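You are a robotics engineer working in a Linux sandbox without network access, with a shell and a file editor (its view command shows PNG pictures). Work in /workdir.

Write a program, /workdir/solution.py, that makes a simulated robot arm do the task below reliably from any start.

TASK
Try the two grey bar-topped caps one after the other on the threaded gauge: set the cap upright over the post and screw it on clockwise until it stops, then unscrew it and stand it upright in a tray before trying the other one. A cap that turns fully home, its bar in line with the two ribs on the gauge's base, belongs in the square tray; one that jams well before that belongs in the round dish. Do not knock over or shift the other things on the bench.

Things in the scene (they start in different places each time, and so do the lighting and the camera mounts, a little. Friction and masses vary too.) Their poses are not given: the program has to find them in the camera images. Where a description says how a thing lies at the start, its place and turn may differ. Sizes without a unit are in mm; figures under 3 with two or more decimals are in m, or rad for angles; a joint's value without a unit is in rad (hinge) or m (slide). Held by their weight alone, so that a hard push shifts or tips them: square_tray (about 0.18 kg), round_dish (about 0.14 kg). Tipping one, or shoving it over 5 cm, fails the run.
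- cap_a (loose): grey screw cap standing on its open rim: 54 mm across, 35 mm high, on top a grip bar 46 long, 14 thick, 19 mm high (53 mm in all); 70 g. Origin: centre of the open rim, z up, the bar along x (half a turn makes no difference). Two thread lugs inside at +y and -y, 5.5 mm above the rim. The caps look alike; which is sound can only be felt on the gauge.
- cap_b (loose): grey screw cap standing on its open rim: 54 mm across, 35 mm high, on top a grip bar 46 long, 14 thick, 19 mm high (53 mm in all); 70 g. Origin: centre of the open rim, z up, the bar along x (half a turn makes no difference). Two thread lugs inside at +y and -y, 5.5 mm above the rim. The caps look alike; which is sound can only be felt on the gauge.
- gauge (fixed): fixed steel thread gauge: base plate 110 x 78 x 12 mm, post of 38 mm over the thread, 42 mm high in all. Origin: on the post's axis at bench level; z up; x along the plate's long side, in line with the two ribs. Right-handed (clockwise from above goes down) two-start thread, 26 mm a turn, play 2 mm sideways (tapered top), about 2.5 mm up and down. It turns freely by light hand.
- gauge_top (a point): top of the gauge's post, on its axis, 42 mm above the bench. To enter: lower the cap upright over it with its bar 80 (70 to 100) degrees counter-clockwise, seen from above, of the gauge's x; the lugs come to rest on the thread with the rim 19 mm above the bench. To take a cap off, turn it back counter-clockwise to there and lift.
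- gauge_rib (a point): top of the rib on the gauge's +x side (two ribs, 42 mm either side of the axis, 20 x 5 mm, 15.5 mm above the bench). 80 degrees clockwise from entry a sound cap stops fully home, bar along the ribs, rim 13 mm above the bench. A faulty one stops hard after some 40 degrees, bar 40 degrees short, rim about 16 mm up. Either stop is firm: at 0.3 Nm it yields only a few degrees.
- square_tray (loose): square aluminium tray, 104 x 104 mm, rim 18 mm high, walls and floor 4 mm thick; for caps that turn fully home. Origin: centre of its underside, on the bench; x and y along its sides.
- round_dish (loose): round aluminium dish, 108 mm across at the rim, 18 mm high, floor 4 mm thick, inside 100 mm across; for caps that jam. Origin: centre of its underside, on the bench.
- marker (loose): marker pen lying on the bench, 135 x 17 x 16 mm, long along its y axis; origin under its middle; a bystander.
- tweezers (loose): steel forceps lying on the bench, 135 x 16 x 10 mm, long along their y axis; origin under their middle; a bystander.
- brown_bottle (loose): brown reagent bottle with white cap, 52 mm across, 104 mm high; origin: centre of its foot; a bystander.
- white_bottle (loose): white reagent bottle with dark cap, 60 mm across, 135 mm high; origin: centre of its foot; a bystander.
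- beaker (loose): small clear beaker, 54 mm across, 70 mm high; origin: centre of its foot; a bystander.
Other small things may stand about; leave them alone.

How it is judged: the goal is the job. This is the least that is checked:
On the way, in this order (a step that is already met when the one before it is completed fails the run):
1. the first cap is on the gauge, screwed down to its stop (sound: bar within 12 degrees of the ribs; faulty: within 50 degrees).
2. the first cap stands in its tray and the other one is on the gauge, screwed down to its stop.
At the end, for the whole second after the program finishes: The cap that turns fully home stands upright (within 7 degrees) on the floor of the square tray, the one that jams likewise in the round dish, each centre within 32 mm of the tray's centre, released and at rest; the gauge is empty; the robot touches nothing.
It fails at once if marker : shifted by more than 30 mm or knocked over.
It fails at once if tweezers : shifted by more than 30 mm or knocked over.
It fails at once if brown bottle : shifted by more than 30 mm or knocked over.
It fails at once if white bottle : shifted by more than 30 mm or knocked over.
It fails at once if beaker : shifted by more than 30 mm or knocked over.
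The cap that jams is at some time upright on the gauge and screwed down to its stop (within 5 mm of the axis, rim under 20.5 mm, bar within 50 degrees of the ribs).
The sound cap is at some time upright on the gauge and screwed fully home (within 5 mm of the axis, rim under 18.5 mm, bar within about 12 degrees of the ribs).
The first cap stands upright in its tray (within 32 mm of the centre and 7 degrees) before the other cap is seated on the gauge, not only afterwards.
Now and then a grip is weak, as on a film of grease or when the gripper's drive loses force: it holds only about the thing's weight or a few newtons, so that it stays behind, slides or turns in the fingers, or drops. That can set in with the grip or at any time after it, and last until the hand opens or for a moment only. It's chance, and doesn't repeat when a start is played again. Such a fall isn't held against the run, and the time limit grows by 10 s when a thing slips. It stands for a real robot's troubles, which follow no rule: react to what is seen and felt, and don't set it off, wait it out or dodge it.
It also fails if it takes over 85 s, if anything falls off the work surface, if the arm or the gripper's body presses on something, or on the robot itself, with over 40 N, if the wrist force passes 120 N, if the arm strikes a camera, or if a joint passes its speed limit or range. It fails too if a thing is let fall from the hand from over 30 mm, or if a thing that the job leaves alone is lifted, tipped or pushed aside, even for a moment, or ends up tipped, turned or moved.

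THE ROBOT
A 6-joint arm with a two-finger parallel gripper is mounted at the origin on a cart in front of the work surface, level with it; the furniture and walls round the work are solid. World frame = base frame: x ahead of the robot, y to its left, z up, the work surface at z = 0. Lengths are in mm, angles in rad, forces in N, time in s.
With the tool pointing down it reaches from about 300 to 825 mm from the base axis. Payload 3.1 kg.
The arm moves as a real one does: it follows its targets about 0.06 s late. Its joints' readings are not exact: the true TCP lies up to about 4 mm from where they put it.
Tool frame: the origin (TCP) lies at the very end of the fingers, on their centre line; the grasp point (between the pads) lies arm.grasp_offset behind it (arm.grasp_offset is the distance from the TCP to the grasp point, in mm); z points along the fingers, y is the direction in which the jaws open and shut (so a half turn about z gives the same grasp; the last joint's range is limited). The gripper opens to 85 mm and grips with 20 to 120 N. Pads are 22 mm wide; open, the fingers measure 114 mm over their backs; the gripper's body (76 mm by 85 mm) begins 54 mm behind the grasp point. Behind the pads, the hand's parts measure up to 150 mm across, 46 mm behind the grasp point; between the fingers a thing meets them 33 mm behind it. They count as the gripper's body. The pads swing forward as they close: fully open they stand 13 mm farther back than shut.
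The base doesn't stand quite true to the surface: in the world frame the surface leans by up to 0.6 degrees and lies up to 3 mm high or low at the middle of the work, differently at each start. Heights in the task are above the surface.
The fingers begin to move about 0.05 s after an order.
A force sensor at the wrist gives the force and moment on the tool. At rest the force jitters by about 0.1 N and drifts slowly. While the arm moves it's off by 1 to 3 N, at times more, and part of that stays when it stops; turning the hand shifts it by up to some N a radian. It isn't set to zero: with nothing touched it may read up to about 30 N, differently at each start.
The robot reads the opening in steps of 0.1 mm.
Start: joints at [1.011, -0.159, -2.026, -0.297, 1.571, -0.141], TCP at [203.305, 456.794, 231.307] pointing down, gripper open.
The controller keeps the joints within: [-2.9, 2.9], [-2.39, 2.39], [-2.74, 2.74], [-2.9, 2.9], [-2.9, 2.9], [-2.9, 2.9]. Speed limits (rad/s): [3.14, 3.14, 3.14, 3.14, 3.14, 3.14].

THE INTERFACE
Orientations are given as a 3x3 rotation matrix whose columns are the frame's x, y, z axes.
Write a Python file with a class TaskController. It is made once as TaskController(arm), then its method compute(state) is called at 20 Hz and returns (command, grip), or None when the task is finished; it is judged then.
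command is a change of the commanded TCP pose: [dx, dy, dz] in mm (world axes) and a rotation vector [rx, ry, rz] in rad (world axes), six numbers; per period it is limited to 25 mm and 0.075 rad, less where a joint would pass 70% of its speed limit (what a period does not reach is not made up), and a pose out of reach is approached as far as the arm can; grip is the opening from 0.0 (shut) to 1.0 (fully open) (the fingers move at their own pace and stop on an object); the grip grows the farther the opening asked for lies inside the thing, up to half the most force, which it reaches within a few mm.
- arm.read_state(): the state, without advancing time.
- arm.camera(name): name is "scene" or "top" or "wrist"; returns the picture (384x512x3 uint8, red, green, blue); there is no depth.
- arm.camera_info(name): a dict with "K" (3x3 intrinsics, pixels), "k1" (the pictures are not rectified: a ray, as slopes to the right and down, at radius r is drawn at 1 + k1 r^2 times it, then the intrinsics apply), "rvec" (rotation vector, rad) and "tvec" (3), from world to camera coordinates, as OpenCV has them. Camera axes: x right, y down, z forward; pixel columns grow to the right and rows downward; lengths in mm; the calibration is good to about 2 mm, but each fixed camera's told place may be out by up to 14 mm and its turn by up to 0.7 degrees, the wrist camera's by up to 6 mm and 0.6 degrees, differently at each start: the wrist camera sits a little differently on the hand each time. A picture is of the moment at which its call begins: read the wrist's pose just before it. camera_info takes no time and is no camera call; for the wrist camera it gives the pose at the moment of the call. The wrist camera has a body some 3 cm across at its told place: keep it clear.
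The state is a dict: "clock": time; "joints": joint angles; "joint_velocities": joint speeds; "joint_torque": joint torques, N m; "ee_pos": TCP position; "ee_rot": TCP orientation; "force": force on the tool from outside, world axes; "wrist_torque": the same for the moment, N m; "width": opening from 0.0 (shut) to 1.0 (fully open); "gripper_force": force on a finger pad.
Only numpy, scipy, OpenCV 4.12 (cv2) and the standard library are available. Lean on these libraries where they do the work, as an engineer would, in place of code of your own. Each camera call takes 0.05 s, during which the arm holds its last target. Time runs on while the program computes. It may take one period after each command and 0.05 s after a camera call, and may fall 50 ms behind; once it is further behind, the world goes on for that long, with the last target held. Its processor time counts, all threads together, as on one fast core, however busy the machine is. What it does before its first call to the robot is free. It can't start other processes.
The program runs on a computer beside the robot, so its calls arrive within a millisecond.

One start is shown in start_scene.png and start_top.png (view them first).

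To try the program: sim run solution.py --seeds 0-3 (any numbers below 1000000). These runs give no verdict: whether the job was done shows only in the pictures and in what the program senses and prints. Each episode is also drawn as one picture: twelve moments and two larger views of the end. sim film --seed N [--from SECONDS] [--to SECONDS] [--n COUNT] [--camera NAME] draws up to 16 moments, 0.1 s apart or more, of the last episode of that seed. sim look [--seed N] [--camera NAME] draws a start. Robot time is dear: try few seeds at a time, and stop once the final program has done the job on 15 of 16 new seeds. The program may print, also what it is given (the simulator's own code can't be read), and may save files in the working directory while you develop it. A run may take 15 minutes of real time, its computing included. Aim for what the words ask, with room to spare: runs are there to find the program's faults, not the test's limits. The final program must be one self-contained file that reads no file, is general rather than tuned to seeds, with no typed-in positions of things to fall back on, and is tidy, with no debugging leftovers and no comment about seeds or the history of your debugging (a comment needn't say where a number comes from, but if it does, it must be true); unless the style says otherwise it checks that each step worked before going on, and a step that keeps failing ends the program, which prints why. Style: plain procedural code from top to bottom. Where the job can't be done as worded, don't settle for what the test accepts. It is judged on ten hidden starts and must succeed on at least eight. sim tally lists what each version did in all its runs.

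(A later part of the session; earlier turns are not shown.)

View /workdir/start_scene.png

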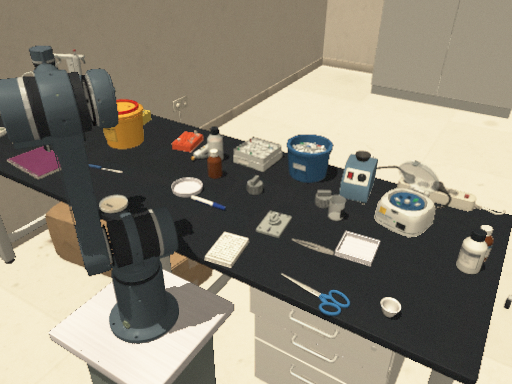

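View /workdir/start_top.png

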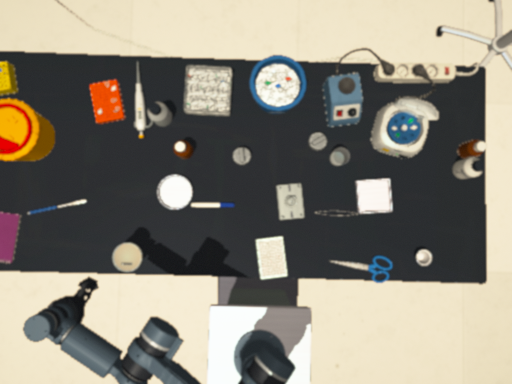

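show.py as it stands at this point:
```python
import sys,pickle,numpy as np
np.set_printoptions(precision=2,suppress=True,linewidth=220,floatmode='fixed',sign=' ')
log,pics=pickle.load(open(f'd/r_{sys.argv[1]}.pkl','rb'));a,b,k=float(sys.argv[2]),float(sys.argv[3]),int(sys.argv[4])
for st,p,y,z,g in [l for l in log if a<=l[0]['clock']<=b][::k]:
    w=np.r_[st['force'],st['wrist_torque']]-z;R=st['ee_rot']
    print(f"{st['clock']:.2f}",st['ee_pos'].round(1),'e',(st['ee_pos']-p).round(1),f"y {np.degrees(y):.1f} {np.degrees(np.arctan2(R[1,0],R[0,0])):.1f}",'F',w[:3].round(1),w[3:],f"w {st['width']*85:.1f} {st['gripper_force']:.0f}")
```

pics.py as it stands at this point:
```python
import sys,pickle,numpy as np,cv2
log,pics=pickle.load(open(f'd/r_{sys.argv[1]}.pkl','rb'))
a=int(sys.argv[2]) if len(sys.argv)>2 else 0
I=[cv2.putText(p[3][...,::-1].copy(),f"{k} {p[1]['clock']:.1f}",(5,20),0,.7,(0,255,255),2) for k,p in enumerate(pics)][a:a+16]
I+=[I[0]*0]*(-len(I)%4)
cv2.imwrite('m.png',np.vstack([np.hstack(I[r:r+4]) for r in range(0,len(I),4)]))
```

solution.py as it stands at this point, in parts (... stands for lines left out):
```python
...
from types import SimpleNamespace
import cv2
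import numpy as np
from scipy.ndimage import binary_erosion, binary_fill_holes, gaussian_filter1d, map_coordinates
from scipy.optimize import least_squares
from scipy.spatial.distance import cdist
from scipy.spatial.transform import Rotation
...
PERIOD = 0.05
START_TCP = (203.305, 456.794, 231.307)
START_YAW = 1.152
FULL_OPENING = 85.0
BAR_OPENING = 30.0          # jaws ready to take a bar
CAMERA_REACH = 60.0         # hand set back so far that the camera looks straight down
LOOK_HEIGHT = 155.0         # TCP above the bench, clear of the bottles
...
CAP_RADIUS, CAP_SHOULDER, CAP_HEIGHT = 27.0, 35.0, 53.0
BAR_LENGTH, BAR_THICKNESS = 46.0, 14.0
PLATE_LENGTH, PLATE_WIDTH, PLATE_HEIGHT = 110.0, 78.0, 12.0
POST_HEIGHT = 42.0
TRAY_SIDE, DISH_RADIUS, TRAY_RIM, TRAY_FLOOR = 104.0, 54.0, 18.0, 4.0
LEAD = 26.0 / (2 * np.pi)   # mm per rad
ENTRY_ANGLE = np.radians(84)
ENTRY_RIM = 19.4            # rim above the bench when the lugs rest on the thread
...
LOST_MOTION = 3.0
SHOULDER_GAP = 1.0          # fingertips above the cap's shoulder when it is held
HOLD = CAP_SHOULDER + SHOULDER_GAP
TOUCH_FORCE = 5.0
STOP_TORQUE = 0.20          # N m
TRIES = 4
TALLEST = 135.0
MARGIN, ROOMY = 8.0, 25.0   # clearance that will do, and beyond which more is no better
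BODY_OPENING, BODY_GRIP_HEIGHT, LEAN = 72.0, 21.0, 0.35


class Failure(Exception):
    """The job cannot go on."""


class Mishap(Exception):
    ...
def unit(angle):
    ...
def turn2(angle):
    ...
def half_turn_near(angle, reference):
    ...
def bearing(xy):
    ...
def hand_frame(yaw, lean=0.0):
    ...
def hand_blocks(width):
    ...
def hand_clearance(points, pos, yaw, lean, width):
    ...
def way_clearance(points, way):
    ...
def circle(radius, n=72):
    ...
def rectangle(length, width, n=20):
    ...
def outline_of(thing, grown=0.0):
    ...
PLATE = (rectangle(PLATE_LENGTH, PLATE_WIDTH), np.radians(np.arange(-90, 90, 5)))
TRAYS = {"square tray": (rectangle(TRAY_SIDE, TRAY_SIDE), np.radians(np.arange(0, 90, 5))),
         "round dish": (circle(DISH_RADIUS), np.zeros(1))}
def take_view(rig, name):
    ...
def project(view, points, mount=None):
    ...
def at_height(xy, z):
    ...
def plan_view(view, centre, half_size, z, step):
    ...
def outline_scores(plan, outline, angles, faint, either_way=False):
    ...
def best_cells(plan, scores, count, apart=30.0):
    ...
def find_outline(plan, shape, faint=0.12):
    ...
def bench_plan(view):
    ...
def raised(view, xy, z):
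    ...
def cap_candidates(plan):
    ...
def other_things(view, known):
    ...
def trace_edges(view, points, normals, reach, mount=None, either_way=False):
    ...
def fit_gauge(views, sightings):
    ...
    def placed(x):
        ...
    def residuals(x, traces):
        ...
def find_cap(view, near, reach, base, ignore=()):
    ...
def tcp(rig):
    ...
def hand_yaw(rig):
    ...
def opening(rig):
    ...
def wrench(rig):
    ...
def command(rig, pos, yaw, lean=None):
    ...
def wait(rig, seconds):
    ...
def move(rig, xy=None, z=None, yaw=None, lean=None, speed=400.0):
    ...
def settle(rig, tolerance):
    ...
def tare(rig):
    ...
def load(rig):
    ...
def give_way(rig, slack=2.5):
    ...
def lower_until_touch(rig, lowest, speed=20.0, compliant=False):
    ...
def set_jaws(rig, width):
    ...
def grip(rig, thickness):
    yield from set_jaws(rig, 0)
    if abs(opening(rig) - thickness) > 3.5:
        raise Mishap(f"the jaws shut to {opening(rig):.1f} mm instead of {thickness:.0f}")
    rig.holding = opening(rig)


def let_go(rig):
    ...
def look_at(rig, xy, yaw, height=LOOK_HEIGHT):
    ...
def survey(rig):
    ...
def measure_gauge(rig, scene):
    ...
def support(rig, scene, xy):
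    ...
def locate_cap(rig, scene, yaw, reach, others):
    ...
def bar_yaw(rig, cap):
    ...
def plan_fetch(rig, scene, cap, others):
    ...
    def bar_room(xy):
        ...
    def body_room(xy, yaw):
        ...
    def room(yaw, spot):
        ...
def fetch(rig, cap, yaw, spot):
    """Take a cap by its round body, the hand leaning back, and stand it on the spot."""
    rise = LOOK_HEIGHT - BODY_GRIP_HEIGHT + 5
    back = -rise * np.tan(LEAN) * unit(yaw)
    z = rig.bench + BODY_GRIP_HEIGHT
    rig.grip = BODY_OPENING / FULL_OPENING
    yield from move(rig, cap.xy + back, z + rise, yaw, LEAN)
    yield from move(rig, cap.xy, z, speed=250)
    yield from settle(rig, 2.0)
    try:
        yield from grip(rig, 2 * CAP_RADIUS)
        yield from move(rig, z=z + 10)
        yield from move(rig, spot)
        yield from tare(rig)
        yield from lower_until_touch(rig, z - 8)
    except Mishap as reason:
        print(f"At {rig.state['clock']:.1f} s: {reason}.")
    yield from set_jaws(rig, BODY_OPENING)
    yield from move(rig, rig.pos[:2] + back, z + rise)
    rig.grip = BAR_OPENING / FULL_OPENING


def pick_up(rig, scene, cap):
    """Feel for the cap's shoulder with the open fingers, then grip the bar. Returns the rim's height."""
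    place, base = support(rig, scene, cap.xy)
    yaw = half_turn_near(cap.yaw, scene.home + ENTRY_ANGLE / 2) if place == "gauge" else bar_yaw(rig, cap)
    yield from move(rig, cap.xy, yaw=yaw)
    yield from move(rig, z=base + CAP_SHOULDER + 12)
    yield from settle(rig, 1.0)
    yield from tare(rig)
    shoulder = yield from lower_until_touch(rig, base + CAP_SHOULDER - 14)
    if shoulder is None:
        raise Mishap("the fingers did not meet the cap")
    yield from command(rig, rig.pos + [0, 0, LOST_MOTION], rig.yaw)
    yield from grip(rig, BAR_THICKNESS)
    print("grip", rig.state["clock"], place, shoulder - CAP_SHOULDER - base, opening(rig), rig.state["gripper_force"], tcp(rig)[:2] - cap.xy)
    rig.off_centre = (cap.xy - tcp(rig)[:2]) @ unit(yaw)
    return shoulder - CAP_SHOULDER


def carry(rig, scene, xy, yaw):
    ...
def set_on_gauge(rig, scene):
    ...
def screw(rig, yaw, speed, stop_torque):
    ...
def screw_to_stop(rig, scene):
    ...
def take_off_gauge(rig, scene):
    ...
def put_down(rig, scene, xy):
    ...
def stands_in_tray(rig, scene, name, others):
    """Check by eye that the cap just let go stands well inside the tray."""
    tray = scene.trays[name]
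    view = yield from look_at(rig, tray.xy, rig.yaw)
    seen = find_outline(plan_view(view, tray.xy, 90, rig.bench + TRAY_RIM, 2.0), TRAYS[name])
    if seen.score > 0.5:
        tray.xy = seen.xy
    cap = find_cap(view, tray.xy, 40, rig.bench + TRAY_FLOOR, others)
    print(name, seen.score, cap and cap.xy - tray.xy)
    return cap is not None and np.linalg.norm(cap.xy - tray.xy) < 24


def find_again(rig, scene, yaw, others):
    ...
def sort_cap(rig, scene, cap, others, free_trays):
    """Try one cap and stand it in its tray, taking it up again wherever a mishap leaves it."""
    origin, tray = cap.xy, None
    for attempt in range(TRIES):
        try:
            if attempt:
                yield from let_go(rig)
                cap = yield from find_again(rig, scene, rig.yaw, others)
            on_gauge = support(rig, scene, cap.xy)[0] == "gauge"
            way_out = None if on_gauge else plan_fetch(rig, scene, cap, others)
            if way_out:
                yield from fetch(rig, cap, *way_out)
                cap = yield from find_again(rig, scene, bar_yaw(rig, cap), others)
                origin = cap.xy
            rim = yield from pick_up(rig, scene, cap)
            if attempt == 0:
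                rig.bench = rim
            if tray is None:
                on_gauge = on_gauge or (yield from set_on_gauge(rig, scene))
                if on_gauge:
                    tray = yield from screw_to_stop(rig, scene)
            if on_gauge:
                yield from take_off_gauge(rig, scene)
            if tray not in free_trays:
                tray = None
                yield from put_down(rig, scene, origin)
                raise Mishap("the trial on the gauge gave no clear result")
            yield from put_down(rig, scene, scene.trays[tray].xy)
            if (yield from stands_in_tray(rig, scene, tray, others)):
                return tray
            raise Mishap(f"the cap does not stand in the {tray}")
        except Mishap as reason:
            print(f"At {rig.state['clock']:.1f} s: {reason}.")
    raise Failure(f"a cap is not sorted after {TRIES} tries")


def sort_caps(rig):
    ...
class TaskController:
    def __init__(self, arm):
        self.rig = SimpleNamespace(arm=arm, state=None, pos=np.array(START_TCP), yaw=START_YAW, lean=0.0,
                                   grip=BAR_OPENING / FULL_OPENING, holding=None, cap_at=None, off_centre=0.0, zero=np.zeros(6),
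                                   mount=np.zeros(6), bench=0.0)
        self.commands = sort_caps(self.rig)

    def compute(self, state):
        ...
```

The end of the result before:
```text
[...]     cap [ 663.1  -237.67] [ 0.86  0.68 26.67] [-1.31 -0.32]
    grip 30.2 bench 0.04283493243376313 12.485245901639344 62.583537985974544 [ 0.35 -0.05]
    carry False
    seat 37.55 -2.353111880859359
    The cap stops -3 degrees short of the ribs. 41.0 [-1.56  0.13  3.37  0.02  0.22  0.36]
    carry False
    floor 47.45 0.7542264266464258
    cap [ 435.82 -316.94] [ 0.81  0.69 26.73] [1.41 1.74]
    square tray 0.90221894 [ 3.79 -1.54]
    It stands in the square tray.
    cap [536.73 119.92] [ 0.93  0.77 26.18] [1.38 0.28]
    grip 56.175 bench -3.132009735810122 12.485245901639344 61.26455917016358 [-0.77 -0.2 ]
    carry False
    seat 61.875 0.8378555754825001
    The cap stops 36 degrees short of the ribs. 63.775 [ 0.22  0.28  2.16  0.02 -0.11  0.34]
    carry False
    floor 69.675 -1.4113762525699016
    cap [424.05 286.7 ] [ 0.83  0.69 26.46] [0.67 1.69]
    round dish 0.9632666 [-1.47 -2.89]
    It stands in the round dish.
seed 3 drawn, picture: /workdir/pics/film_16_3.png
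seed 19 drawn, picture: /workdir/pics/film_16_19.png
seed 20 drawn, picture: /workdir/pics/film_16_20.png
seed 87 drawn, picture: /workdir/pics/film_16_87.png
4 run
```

```bash
cd /workdir; python3 show.py 6518 17.3 18.8 1; python3 - <<'E'
s=open('solution.py').read()
def sub(a,b,new):
    global s
    i=s.index(a);j=s.index(b,i);s=s[:i]+new+s[j:]
def rep(a,b):
    global s
    assert a in s,a
    s=s.replace(a,b)
rep("if abs(opening(rig) - thickness) > 3.5:","if not 0.8 * thickness < opening(rig) < thickness + 3:")
rep("72.0, 21.0, 0.35","70.0, 19.0, 0.35")
sub("    try:\n        yield from grip(rig, 2","def pick_up",'''    mishap = None
    try:
        yield from grip(rig, 2 * CAP_RADIUS)
        yield from move(rig, z=z + 10)
        yield from move(rig, spot)
        yield from tare(rig)
        yield from lower_until_touch(rig, z - 10)
    except Mishap as reason:
        mishap = reason
    yield from set_jaws(rig, BODY_OPENING)
    yield from move(rig, rig.pos[:2] + back, z + rise)
    rig.grip = BAR_OPENING / FULL_OPENING
    if mishap:
        raise mishap


''')
rep("base + CAP_SHOULDER + 12)","base + CAP_SHOULDER + (9 if rig.bench_felt else 16))")
rep('''            if attempt == 0:
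                rig.bench = rim
''','''            if attempt == 0:
                rig.bench, rig.bench_felt = rim, True
''')
rep("bench=0.0)","bench=0.0, bench_felt=False)")
open('solution.py','w').write(s)
E
cat solution.py wrap.py > dev.py; sim run dev.py --seeds 19,20,3,73
```

```text
17.34 [ 667.00 -239.20   36.40] e [ 0.30 -0.20  2.70] y -117.0 -117.0 F [-0.40  0.50  0.10] [-0.01 -0.01  0.00] w 29.9 0
17.39 [ 667.00 -239.10   35.10] e [ 0.20 -0.10  2.40] y -117.0 -117.0 F [-0.50  0.10 -0.30] [-0.01  0.00  0.01] w 29.9 0
17.44 [ 667.10 -239.10   34.10] e [ 0.30 -0.10  2.40] y -117.0 -117.0 F [ 0.20  0.10  0.20] [-0.01 -0.01  0.01] w 29.9 0
17.49 [ 667.60 -239.40   33.90] e [ 0.80 -0.40  3.20] y -117.0 -117.0 F [ 0.20  0.10  0.80] [-0.01 -0.01  0.01] w 29.9 0
17.54 [ 668.00 -239.60   33.70] e [ 1.20 -0.60  0.00] y -117.0 -117.0 F [-1.60  0.80  6.90] [ 0.13  0.34  0.00] w 29.9 3
17.59 [ 668.20 -239.70   33.70] e [ 1.50 -0.70 -3.00] y -117.0 -117.0 F [-1.30  1.00  7.70] [ 0.12  0.26  0.01] w 30.1 4
17.64 [ 668.20 -239.60   33.70] e [ 1.40 -0.60 -3.00] y -117.0 -117.0 F [ 1.00 -0.20  5.70] [-0.10 -0.13  0.01] w 29.9 3
17.69 [ 667.50 -239.40   33.80] e [ 0.70 -0.40 -2.90] y -117.0 -117.0 F [ 0.20  0.10  3.00] [-0.10 -0.13  0.01] w 29.9 1
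17.74 [ 667.50 -239.40   34.20] e [ 0.70 -0.40 -2.60] y -117.0 -117.0 F [ 0.50 -0.10  6.50] [-0.10 -0.15  0.00] w 24.1 3
17.79 [ 667.50 -239.30   34.50] e [ 0.70 -0.30 -2.30] y -117.0 -117.0 F [-1.70  0.70  7.70] [ 0.08  0.28  0.01] w 16.8 5
17.84 [ 667.60 -239.30   34.70] e [ 0.80 -0.30 -2.00] y -117.0 -117.0 F [-0.90  1.20 10.60] [ 0.06  0.02  0.01] w 12.5 63
17.89 [ 667.60 -239.30   34.70] e [ 0.80 -0.30 -2.00] y -117.0 -117.0 F [ 0.10  0.70  5.60] [ 0.03  0.03  0.01] w 12.5 62
17.94 [ 667.60 -239.30   34.70] e [ 0.80 -0.30 -3.20] y -117.0 -117.0 F [ 0.70  0.50  8.00] [-0.04 -0.21 -0.01] w 12.5 64
17.99 [ 667.50 -239.30   34.50] e [ 0.70 -0.30 -6.50] y -117.0 -117.0 F [ 0.80  0.30  9.90] [-0.11 -0.26  0.01] w 13.4 28
18.04 [ 666.80 -239.00   34.60] e [  0.00  -0.00 -11.60] y -117.0 -117.0 F [ 1.10  0.20  2.60] [-0.13 -0.25  0.01] w 13.9 5
18.09 [ 665.20 -238.20   35.10] e [ -1.60   0.80 -17.90] y -117.0 -117.0 F [ 0.10  1.30 -1.80] [-0.03 -0.02  0.01] w 14.0 1
18.14 [ 664.00 -237.70   38.60] e [ -2.70   1.30 -22.20] y -117.0 -117.0 F [-0.70  0.90 -1.60] [-0.03 -0.04  0.02] w 14.0 1
18.19 [ 663.50 -237.50   45.40] e [ -3.30   1.50 -23.80] y -117.0 -117.0 F [-0.40  0.50 -0.90] [-0.03 -0.02  0.01] w 14.0 1
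18.24 [ 663.30 -237.30   53.50] e [ -3.50   1.70 -24.20] y -117.0 -117.0 F [-0.60  0.90  0.20] [-0.00  0.00  0.01] w 13.4 0
18.29 [ 663.50 -237.40   62.30] e [ -3.30   1.60 -15.40] y -117.0 -117.0 F [-0.20  1.40  1.40] [-0.01  0.01  0.00] w 5.5 0
18.34 [ 664.50 -237.90   71.30] e [-2.30  1.10 -6.40] y -117.0 -117.0 F [ 0.20  1.60  1.70] [-0.00  0.04  0.01] w 0.3 0
18.39 [ 666.20 -238.60   76.20] e [-0.60  0.50 -1.50] y -117.0 -117.0 F [ 1.60 -0.00  2.40] [-0.03 -0.05  0.02] w 0.0 0
18.44 [ 665.50 -238.40   75.10] e [-1.30  0.60 -2.50] y -117.0 -117.0 F [ 0.10  0.50 -1.00] [-0.01 -0.01  0.01] w 0.0 0
18.49 [ 664.80 -238.10   74.20] e [-2.00  0.90 -3.50] y -117.0 -117.0 F [-0.20  0.10 -1.50] [ 0.00  0.03 -0.00] w 0.0 0
18.54 [ 665.50 -238.30   75.50] e [-1.30  0.70 -2.20] y -117.0 -117.0 F [ 0.30  0.70  0.80] [ 0.00  0.01  0.00] w 0.0 0
18.59 [ 665.50 -238.40   75.30] e [-1.30  0.60 -2.40] y -117.0 -117.0 F [ 0.40  0.40 -0.00] [-0.02 -0.00  0.00] w 0.0 0
18.64 [ 665.40 -238.40   75.20] e [-1.30  0.60 -2.50] y -117.0 -117.0 F [ 0.20  0.50 -0.40] [-0.01 -0.01  0.01] w 0.0 0
18.69 [ 665.80 -238.40   75.70] e [-1.00  0.60 -2.00] y -117.0 -117.0 F [ 0.00  0.70  0.20] [-0.01 -0.02  0.01] w 5.9 0
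18.74 [ 666.00 -238.70   75.90] e [-0.80  0.30 -1.70] y -117.0 -117.0 F [ 0.20  0.70  0.30] [-0.02  0.01 -0.00] w 13.2 0
18.79 [ 666.10 -238.70   76.10] e [-0.60  0.30 -1.50] y -117.0 -117.0 F [-0.00  0.40  0.10] [-0.03  0.00  0.01] w 20.6 0
seed 19: ran (57.75 s, 2.25 s of it while the program computed)
  peaks (forces smoothed over 0.04 s; joint_speed as a share of its limit): {'wrist_N': 11.92, 'joint_speed': 0.44}
  printed:
    TAG 8798
    gauge [583.    72.11] -3.8 1.0291666666666666 [ 0.94 -2.65 -0.21 -0.01  0.01 -0.  ]
    fetch -18.589347952374453 (np.float64(19.898109008109735), (np.float64(-0.2659158181284749), array([664.87, -45.34])))
    cap [705.46  -3.71] [ 0.76  0.73 26.99] [1.63 0.8 ]
    fetch -18.77575966934907 (np.float64(19.348426354325653), (np.float64(-0.26705625700658725), array([663.04, -46.13])))
    cap [663.25 -46.7 ] [ 0.72  0.76 26.82] [ 1.63 -0.96]
    grip 20.025 bench 2.88544479309367 12.485245901639344 62.5564840030529 [ 0.22 -0.4 ]
    carry False
    seat 26.575 -0.36411560663557196
    The cap stops 38 degrees short of the ribs. 28.375 [-1.4  -0.59  3.15 -0.01  0.31  0.28]
    carry False
    floor 33.275 0.7500548371579114
    cap [478.08 212.33] [ 0.74  0.74 27.14] [-0.67 -0.42]
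    round dish 0.9230044 [ 0.07 -1.78]
    It stands in the round dish.
    cap [575.26 -40.09] [ 0.79  0.71 27.28] [-0.52  1.32]
    grip 40.0833 bench -0.27593178980178834 12.485245901639344 61.598785144670956 [-0.46  0.61]
    carry False
    seat 44.0833 -0.11082844213814269
    The cap stops -2 degrees short of the ribs. 47.4833 [-1.24 -0.3   2.7   0.04  0.33  0.39]
    carry False
    floor 54.1833 -1.5833436258059024
    cap [ 451.53 -249.68] [ 0.89  0.68 27.02] [1.17 2.09]
    square tray 0.92671555 [5.03 2.71]
    It stands in the square tray.
seed 20: ran (61.78 s, 2.58 s of it while the program computed)
  peaks (forces smoothed over 0.04 s; joint_speed as a share of its limit): {'wrist_N': 10.75, 'joint_speed': 0.44}
  printed:
    TAG 1699
    gauge [492.31 -56.46] -0.2 1.0333333333333334 [-1.12  2.44  0.23  0.01  0.    0.  ]
    cap [588.59 123.21] [ 0.85  0.64 27.18] [-1.46 -0.61]
    grip 14.1583 bench -0.5025828562358263 12.485245901639344 60.80806374549866 [-0.8   2.62]
    carry False
    seat 19.1583 0.2631503360601499
    The cap stops -2 degrees short of the ribs. 22.5083 [-0.09  0.8   1.56  0.06  0.22  0.29]
    carry False
    floor 28.3583 1.9829122768322875
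    cap [ 482.37 -271.43] [ 0.73  0.77 27.16] [-0.07 -0.64]
    square tray 0.8497225 [ 2.07 -1.96]
    It stands in the square tray.
    fetch -8.013485601246117 (np.float64(25.0), (np.float64(-0.35702824316443177), array([670.05, -52.22])))
    cap [704.74 -70.47] [ 0.81  0.56 27.48] [-0.34 -1.86]
    fetch -4.262319424129366 (np.float64(25.0), (np.float64(-0.3614622872339399), array([667.79, -55.16])))
    cap [668.07 -55.92] [ 0.85  0.63 27.22] [ 1.3 -1.1]
    grip 43.375 bench 1.3584265868267522 12.485245901639344 61.28467014263151 [0.25 0.25]
    carry False
    seat 49.675 -1.347332785708474
    The cap stops 38 degrees short of the ribs. 51.475 [-1.19  0.65  1.78  0.08  0.4   0.39]
    carry False
    floor 58.125 -3.7685925639914757
    cap [457.29 392.08] [ 0.76  0.52 26.79] [-0.49 -0.65]
    round dish 0.96758044 [-1.51  1.05]
    It stands in the round dish.
seed 3: ran (70.09 s, 2.99 s of it while the program computed)
  peaks (forces smoothed over 0.04 s; joint_speed as a share of its limit): {'wrist_N': 10.31, 'joint_speed': 0.44}
  printed:
    TAG 8658
    gauge [505.14  19.16] -4.4 1.0291666666666666 [-1.33  1.37  0.21  0.    0.    0.  ]
    fetch -14.257353838652286 (np.float64(21.181521520049007), (np.float64(0.05415497804205512), array([664.11,  61.97])))
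    cap [716.89  37.13] [ 0.66  0.61 27.66] [0.25 0.48]
    fetch -11.680458711620979 (np.float64(21.894402119065287), (np.float64(0.051743527627104546), array([661.45,  60.09])))
    cap [661.72  59.35] [ 0.79  0.8  27.21] [1.04 0.38]
    grip 20.925 bench 2.0548354720783175 12.485245901639344 61.2570827818854 [0.04 0.23]
    carry False
    seat 25.025 -2.167994542423216
    The cap stops -3 degrees short of the ribs. 28.475 [-1.95 -0.35  3.57  0.02  0.44  0.39]
    carry False
    floor 35.475 -2.4687360465298482
    cap [ 534.58 -345.52] [ 0.71  0.76 26.92] [-0.04 -0.22]
    square tray 0.9023664 [ 8.44 -2.18]
    It stands in the square tray.
    fetch -10.067574793279583 (np.float64(25.0), (np.float64(-1.5461936054013499), array([648.61, -95.82])))
    cap [ 624.42 -154.34] [ 0.69  0.66 27.06] [ 0.83 -0.11]
    fetch -11.736034124661956 (np.float64(24.243952382208477), (np.float64(-1.5513176698757913), array([647.38, -98.91])))
    cap [ 648.3  -101.17] [ 0.73  0.63 27.28] [-1.24  0.51]
    grip 52.6417 bench -0.5909681532174318 12.485245901639344 63.90201635687845 [0.47 0.84]
    carry False
    seat 58.3417 -1.584466829667619
    The cap stops 36 degrees short of the ribs. 60.2417 [ 0.03 -0.13  3.45 -0.03 -0.01  0.34]
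    carry False
    floor 66.5917 -0.13130230937785115
    cap [505.77 434.46] [ 0.75  0.7  27.02] [-1.03 -0.5 ]
    round dish 0.94803447 [3.63 0.3 ]
    It stands in the round dish.
seed 73: ran (71.38 s, 2.53 s of it while the program computed)
  peaks (forces smoothed over 0.04 s; joint_speed as a share of its limit): {'wrist_N': 9.42, 'joint_speed': 0.45}
  printed:
    TAG 4763
    gauge [564.17  54.02] -0.1 1.0291666666666666 [-0.49  2.99  0.26 -0.    0.01  0.  ]
    fetch -2.984299958312981 (np.float64(15.469118918968334), (np.float64(-0.19717524644114492), array([670.77,   3.73])))
    cap [711.09  45.17] [ 0.8   0.8  27.13] [-2.69  0.59]
    fetch -1.3111000760693408 (np.float64(17.566683281242163), (np.float64(-0.19836665685915011), array([668.66,   2.74])))
    cap [667.7   2.7] [ 0.76  0.75 26.74] [ 0.22 -1.18]
    grip 20.2917 bench 2.0825584808716058 12.485245901639344 61.80596709251404 [ 0.08 -0.39]
    carry False
    seat 27.6417 -1.7097391415374688
    The cap stops -2 degrees short of the ribs. 31.0417 [-2.61 -0.75  3.42 -0.11  0.27  0.35]
    carry False
    floor 37.6917 -1.7173523794715635
    cap [ 412.01 -252.61] [ 0.81  0.8  26.91] [-1.14 -0.87]
    square tray 0.7761016 [2.34 0.87]
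    It stands in the square tray.
    fetch -15.772377626527955 (np.float64(-10.39393133340026), (np.float64(-0.8947039004090944), array([ 645.76, -204.79])))
    cap [ 667.57 -258.68] [ 0.77  0.82 27.07] [-0.25  0.46]
    fetch -14.050950367134474 (np.float64(-11.389434198173197), (np.float64(-0.8932829623981378), array([ 644.61, -203.25])))
    cap [ 645.2  -204.29] [ 0.69  0.69 27.2 ] [ 0.61 -1.44]
    grip 54.1083 bench -0.2022916844608602 12.485245901639344 63.39908134366851 [0.75 0.6 ]
    carry False
    seat 60.3083 -1.4278909924119247
    The cap stops 37 degrees short of the ribs. 62.1583 [-2.32 -0.29  2.52 -0.02  0.37  0.35]
    carry False
    floor 67.7583 -2.359846585715758
    cap [374.92 245.8 ] [ 0.83  0.77 26.5 ] [-0.95  0.92]
    round dish 0.8577468 [ 0.75 -0.72]
    It stands in the round dish.
seed 3 drawn, picture: /workdir/pics/film_20_3.png
seed 19 drawn, picture: /workdir/pics/film_20_19.png
seed 20 drawn, picture: /workdir/pics/film_20_20.png
seed 73 drawn, picture: /workdir/pics/film_20_73.png
4 run
```

```bash
cd /workdir; sed -i 's/np.linalg.norm(cap.xy - tray.xy) < 24/np.linalg.norm(cap.xy - tray.xy) < 20/' solution.py; cat > inj.py <<'E'
def _stack(g):
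    n=[]
    while g is not None and hasattr(g,'gi_code'):
        n.append(g.gi_code.co_name); g=g.gi_yieldfrom
    return n
PLAN=__PLAN__
def inject(s, st, r):
    if not hasattr(s,'plan'): s.plan=list(PLAN); s.cnt=0; s.until=-1; s.last=st['ee_pos']
    v=np.linalg.norm((st['ee_pos']-s.last)[:2])*20; s.last=st['ee_pos']
    if s.plan and s.rig.holding:
        name,n,vmin=s.plan[0]
        if name in _stack(s.commands) and v>=vmin:
            s.cnt+=1
            if s.cnt>=n:
                print('INJECT',name,st['clock'],st['ee_pos'],v); s.plan.pop(0); s.cnt=0; s.until=st['clock']+.22
    return (r[0],.2) if st['clock']<s.until else r
E
(cat solution.py wrap.py; sed "s/__PLAN__/[('screw_to_stop',14,0),('take_off_gauge',18,0),('put_down',12,150)]/" inj.py) > dev1.py; sim run dev1.py --seeds 2,4
```

```text
seed 2: ran (33.98 s, 1.88 s of it while the program computed)
  peaks (forces smoothed over 0.04 s; joint_speed as a share of its limit): {'wrist_N': 50.28, 'joint_speed': 0.44}
  printed:
    TAG 9083
    gauge [484.17 -31.06] -6.6 1.0291666666666666 [-2.   -4.22 -0.22 -0.   -0.   -0.  ]
    cap [ 528.98 -194.61] [ 0.76  0.69 27.36] [ 0.38 -0.76]
    grip 12.5667 bench 3.370991733129914 12.485245901639344 60.87391003047742 [-0.06  1.39]
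    carry False
    seat 18.2667 0.6391734368587763
    INJECT screw_to_stop 18.9167 [484.08 -31.99  51.55] 1.28504927170458
    At 19.0 s: the jaws went from 12.5 to 16.7 mm.
    cap [485.23 -31.91] [ 0.76  0.76 26.76] [0.38 0.56]
    grip 24.4 gauge 0.8349466516935244 12.485245901639344 61.76155375724193 [-0.91 -0.39]
    The cap stops 38 degrees short of the ribs. 25.35 [ 0.24 -1.37 -1.74 -0.24 -0.09  0.28]
    INJECT take_off_gauge 26.2 [484.33 -31.36  56.05] 0.6155559224227657
    At 26.3 s: the jaws went from 12.5 to 16.7 mm.
    cap [482.62 -39.53] [ 0.69  0.86 26.61] [-0.86 -1.63]
    cap [481.06 -42.5 ] [ 0.55  0.82 26.68] [-0.04 -0.63]
    Stopped: the hand does not reach [481. -42.  41.]
seed 4: ran (72.77 s, 3.02 s of it while the program computed)
  peaks (forces smoothed over 0.04 s; joint_speed as a share of its limit): {'wrist_N': 11.85, 'joint_speed': 0.44}
  printed:
    TAG 7493
    gauge [467.39  90.42] -4.6 1.0375 [-1.25  2.42  0.16  0.    0.    0.  ]
    cap [674.44  37.24] [ 0.76  0.66 26.84] [-1.69  0.49]
    grip 12.2333 bench 5.557828836909569 12.485245901639344 61.57125984770573 [0.48 0.26]
    carry False
    seat 17.6333 0.8198566956349964
    INJECT screw_to_stop 18.2833 [467.67  91.17  55.96] 1.060149575979797
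    At 18.4 s: the jaws went from 12.5 to 16.7 mm.
    cap [464.67  90.96] [ 0.8   0.81 26.83] [-0.35  0.18]
    grip 23.6083 gauge 0.19770811716832526 12.485245901639344 60.9092116181273 [-0.76 -0.43]
    The cap stops -2 degrees short of the ribs. 25.6583 [-4.48 -1.48  3.81 -0.37  0.92  0.31]
    INJECT take_off_gauge 26.5083 [465.03  91.38  55.87] 0.5102155260018116
    At 26.6 s: the jaws went from 12.5 to 16.7 mm.
    cap [464.73  90.87] [ 0.79  0.8  26.77] [-0.32 -0.07]
    grip 32.0333 gauge -0.23377216300769277 12.485245901639344 61.41074028069852 [-0.61 -0.42]
    carry False
    INJECT put_down 35.2333 [456.64 265.31 105.58] 295.22085178710756
    At 35.3 s: the jaws went from 12.5 to 16.7 mm.
    cap [449.34 324.62] [ 0.5   0.55 26.91] [ 1.14 -0.91]
    cap [447.83 322.88] [ 0.74  0.7  26.25] [-0.29  1.54]
    grip 41.7917 bench 1.0900075218151954 12.485245901639344 61.335450410842896 [-0.84 -0.18]
    carry False
    floor 44.8417 0.800917677082289
    cap [445.64 410.4 ] [ 0.84  0.78 26.61] [0.35 0.01]
    square tray 0.88778716 [ 0.25 -2.01]
    It stands in the square tray.
    cap [630.88 -39.34] [ 0.71  0.53 26.77] [-1.13  0.69]
    grip 55.3333 bench 0.4470169388734533 12.485245901639344 61.33635787060484 [-0.06  1.62]
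    carry False
    seat 60.9333 0.6256646822593979
    The cap stops 36 degrees short of the ribs. 62.8333 [-0.66  0.34  2.78 -0.02  0.07  0.31]
    carry False
    floor 69.1333 1.9253032528010863
    cap [ 441.5 -357.6] [ 0.83  0.73 26.71] [1.1  1.32]
    round dish 0.8978131 [-4.9   1.48]
    It stands in the round dish.
seed 2 drawn, picture: /workdir/pics/film_22_2.png
seed 4 drawn, picture: /workdir/pics/film_22_4.png
2 run
```

```bash
cd /workdir; python3 show.py 9083 25.2 32 3; python3 pics.py 9083 4
```

View /workdir/m.png

```text
25.20 [484.10 -31.80  50.30] e [-1.10  0.10 -0.90] y 24.5 24.6 F [ 0.80 -0.30 -1.90] [-0.07 -0.15  0.25] w 12.5 62
25.35 [484.10 -31.80  50.30] e [-1.10  0.10 -1.10] y 26.5 24.5 F [ 0.20 -1.40 -1.70] [-0.24 -0.09  0.28] w 12.5 61
25.50 [484.00 -31.80  50.50] e [-1.30  0.10 -4.10] y 31.0 27.7 F [-0.60 -0.20 -1.50] [-0.03 -0.04  0.01] w 12.5 62
25.65 [484.00 -31.20  53.60] e [-1.20  0.70 -1.70] y 38.8 33.5 F [ 0.30  0.60 -2.30] [ 0.05 -0.03  0.00] w 12.5 61
25.80 [483.90 -30.90  54.00] e [-1.30  1.00 -1.70] y 46.5 41.2 F [-1.00  0.30 -2.20] [ 0.03  0.03 -0.00] w 12.5 61
25.95 [484.00 -31.00  54.70] e [-1.20  0.90 -1.60] y 54.2 48.9 F [-0.60 -0.20 -1.60] [-0.03  0.11 -0.01] w 12.5 61
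26.10 [484.30 -31.40  55.60] e [-0.90  0.50 -1.20] y 62.0 56.6 F [-0.40 -0.70 -0.20] [-0.05  0.06 -0.01] w 12.5 61
26.25 [484.40 -31.40  56.30] e [-0.90  0.50 -1.20] y 69.7 64.4 F [-0.50 -0.40 -1.20] [-0.02  0.03 -0.01] w 12.5 62
26.40 [484.70 -31.40  57.00] e [-0.50  0.50 -0.40] y 69.7 69.4 F [ 0.10  0.20 -0.50] [-0.03  0.00 -0.01] w 16.9 0
26.55 [485.40 -31.50  57.70] e [ 0.20  0.50  0.20] y 69.7 69.6 F [ 0.50 -0.20 -0.00] [-0.01  0.01 -0.01] w 12.1 62
26.70 [485.50 -31.40  57.70] e [ 0.30  0.50  4.00] y 69.7 69.6 F [-0.50 -0.10  1.20] [ 0.02  0.13 -0.03] w 12.1 62
26.85 [485.70 -31.40  57.50] e [ 0.50  0.50  0.10] y 69.7 69.7 F [-1.40 -0.00 -0.20] [ 0.02  0.27 -0.02] w 12.1 62
27.00 [485.30 -31.30  57.20] e [ 0.10  0.60 -0.20] y 69.7 69.7 F [ 0.00  0.00 -0.20] [-0.04  0.03 -0.01] w 29.8 0
27.15 [485.00 -31.30  56.90] e [-0.30  0.60 -5.10] y 69.7 69.7 F [ 0.70 -0.00 -0.50] [-0.03  0.01 -0.01] w 29.9 0
27.30 [484.10 -31.50  66.10] e [ -1.10   0.50 -18.00] y 69.7 69.7 F [ 0.60  0.20 -1.60] [-0.03  0.03  0.00] w 29.9 0
27.45 [484.60 -31.60  93.00] e [ -0.60   0.40 -22.10] y 69.7 69.7 F [-1.70  0.10 -2.30] [-0.04  0.04  0.01] w 29.9 0
27.60 [485.30 -31.70 124.70] e [  0.10   0.20 -16.70] y 69.7 69.7 F [-0.60 -1.60 -0.80] [-0.03  0.03 -0.01] w 29.9 0
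27.75 [485.70 -31.70 147.50] e [ 0.50  0.20 -4.30] y 69.7 69.7 F [-0.10  1.00  0.60] [-0.03  0.04 -0.03] w 29.9 0
27.90 [485.00 -32.30 152.00] e [ 3.50  9.30  0.20] y 69.7 69.8 F [ 0.10  0.80 -0.80] [ 0.01  0.05 -0.00] w 29.9 0
28.05 [481.60 -48.50 155.00] e [  8.80  15.30   3.20] y 69.7 69.8 F [ 0.10 -1.60 -0.40] [-0.00  0.02 -0.01] w 29.9 0
28.20 [472.20 -71.80 154.40] e [  6.90  11.40   2.70] y 69.7 69.7 F [-0.10 -0.70 -0.00] [-0.06  0.05 -0.02] w 29.9 0
28.35 [464.80 -91.00 153.70] e [ 1.30 -3.40  2.00] y 69.7 69.1 F [-0.30 -1.10  1.10] [-0.05  0.05 -0.00] w 29.9 0
28.50 [463.50 -90.60 152.70] e [-0.00 -2.90  0.90] y 69.7 69.6 F [ 0.60 -0.10 -0.40] [-0.08  0.06 -0.01] w 29.9 0
28.98 [463.70 -87.40 151.80] e [ 0.70  3.10  0.10] y 69.7 69.8 F [ 0.50 -0.00 -0.10] [-0.03  0.04 -0.00] w 29.9 0
29.12 [463.20 -89.90 151.70] e [ 1.40  5.90 -0.10] y 69.7 70.0 F [ 0.40 -0.60 -0.80] [-0.07  0.06 -0.00] w 29.9 0
29.27 [462.30 -94.50 151.60] e [ 0.40  1.30 -0.10] y 69.7 69.7 F [ 0.20 -0.50 -0.50] [-0.06  0.04 -0.01] w 29.9 0
29.43 [462.10 -95.40 152.00] e [-0.10 -0.70  0.20] y 69.6 69.7 F [ 0.30  0.00 -0.40] [-0.04  0.04 -0.00] w 29.9 0
30.03 [462.00 -95.20 152.00] e [ -5.40 -14.90   0.30] y 68.6 69.0 F [-0.10 -1.00 -0.50] [-0.05  0.04 -0.01] w 29.9 0
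30.18 [465.50 -77.70 149.80] e [ -9.90 -19.60  -2.00] y 67.1 67.7 F [-1.20  0.70 -1.10] [-0.03  0.06  0.00] w 29.9 0
30.33 [473.10 -55.50 149.60] e [ -7.60 -12.00  -2.20] y 66.1 66.5 F [ 0.10 -0.20  0.20] [-0.01  0.01 -0.01] w 29.9 0
30.48 [477.60 -42.50 149.80] e [-3.50  0.00  2.80] y 66.0 66.1 F [-0.20 -0.90  0.50] [-0.06  0.04 -0.01] w 29.9 0
30.63 [483.30 -43.30 145.10] e [ 2.30 -0.80 21.00] y 66.0 66.1 F [-0.30 -0.70  2.00] [-0.05  0.00 -0.01] w 29.9 0
30.78 [483.40 -43.20 116.80] e [ 2.30 -0.70 26.30] y 66.0 66.1 F [-0.00 -0.90 -0.00] [-0.02  0.04 -0.01] w 29.9 0
30.93 [483.10 -43.20  81.80] e [ 2.10 -0.70 22.60] y 66.0 66.1 F [-0.30 -1.00  0.10] [-0.02  0.04 -0.01] w 29.9 0
31.08 [482.70 -43.10  53.30] e [ 1.60 -0.60 11.30] y 66.0 66.1 F [-0.00 -0.80 -1.20] [-0.03  0.02 -0.02] w 29.9 0
31.23 [489.20 -40.50  50.20] e [ 8.10  2.00  9.40] y 66.0 66.2 F [-18.30  15.50  46.70] [ 3.67  4.35  0.07] w 30.1 21
31.38 [489.50 -40.30  50.40] e [ 8.50  2.20  9.60] y 66.0 65.9 F [-12.40  13.90  39.70] [ 3.14  2.97  0.03] w 30.1 18
31.53 [489.50 -40.30  50.40] e [ 8.50  2.20  9.60] y 66.0 65.9 F [-12.70  13.70  39.90] [ 3.11  3.01  0.03] w 30.1 18
31.68 [489.50 -40.30  50.40] e [ 8.50  2.20  9.60] y 66.0 65.9 F [-12.70  13.70  39.90] [ 3.11  3.05  0.03] w 30.1 18
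31.83 [489.50 -40.30  50.40] e [ 8.50  2.20  9.60] y 66.0 65.9 F [-12.80  13.60  39.90] [ 3.10  3.05  0.04] w 30.1 18
31.98 [489.50 -40.30  50.40] e [ 8.50  2.20  9.60] y 66.0 65.9 F [-12.80  13.80  39.90] [ 3.10  3.04  0.03] w 30.1 18
```

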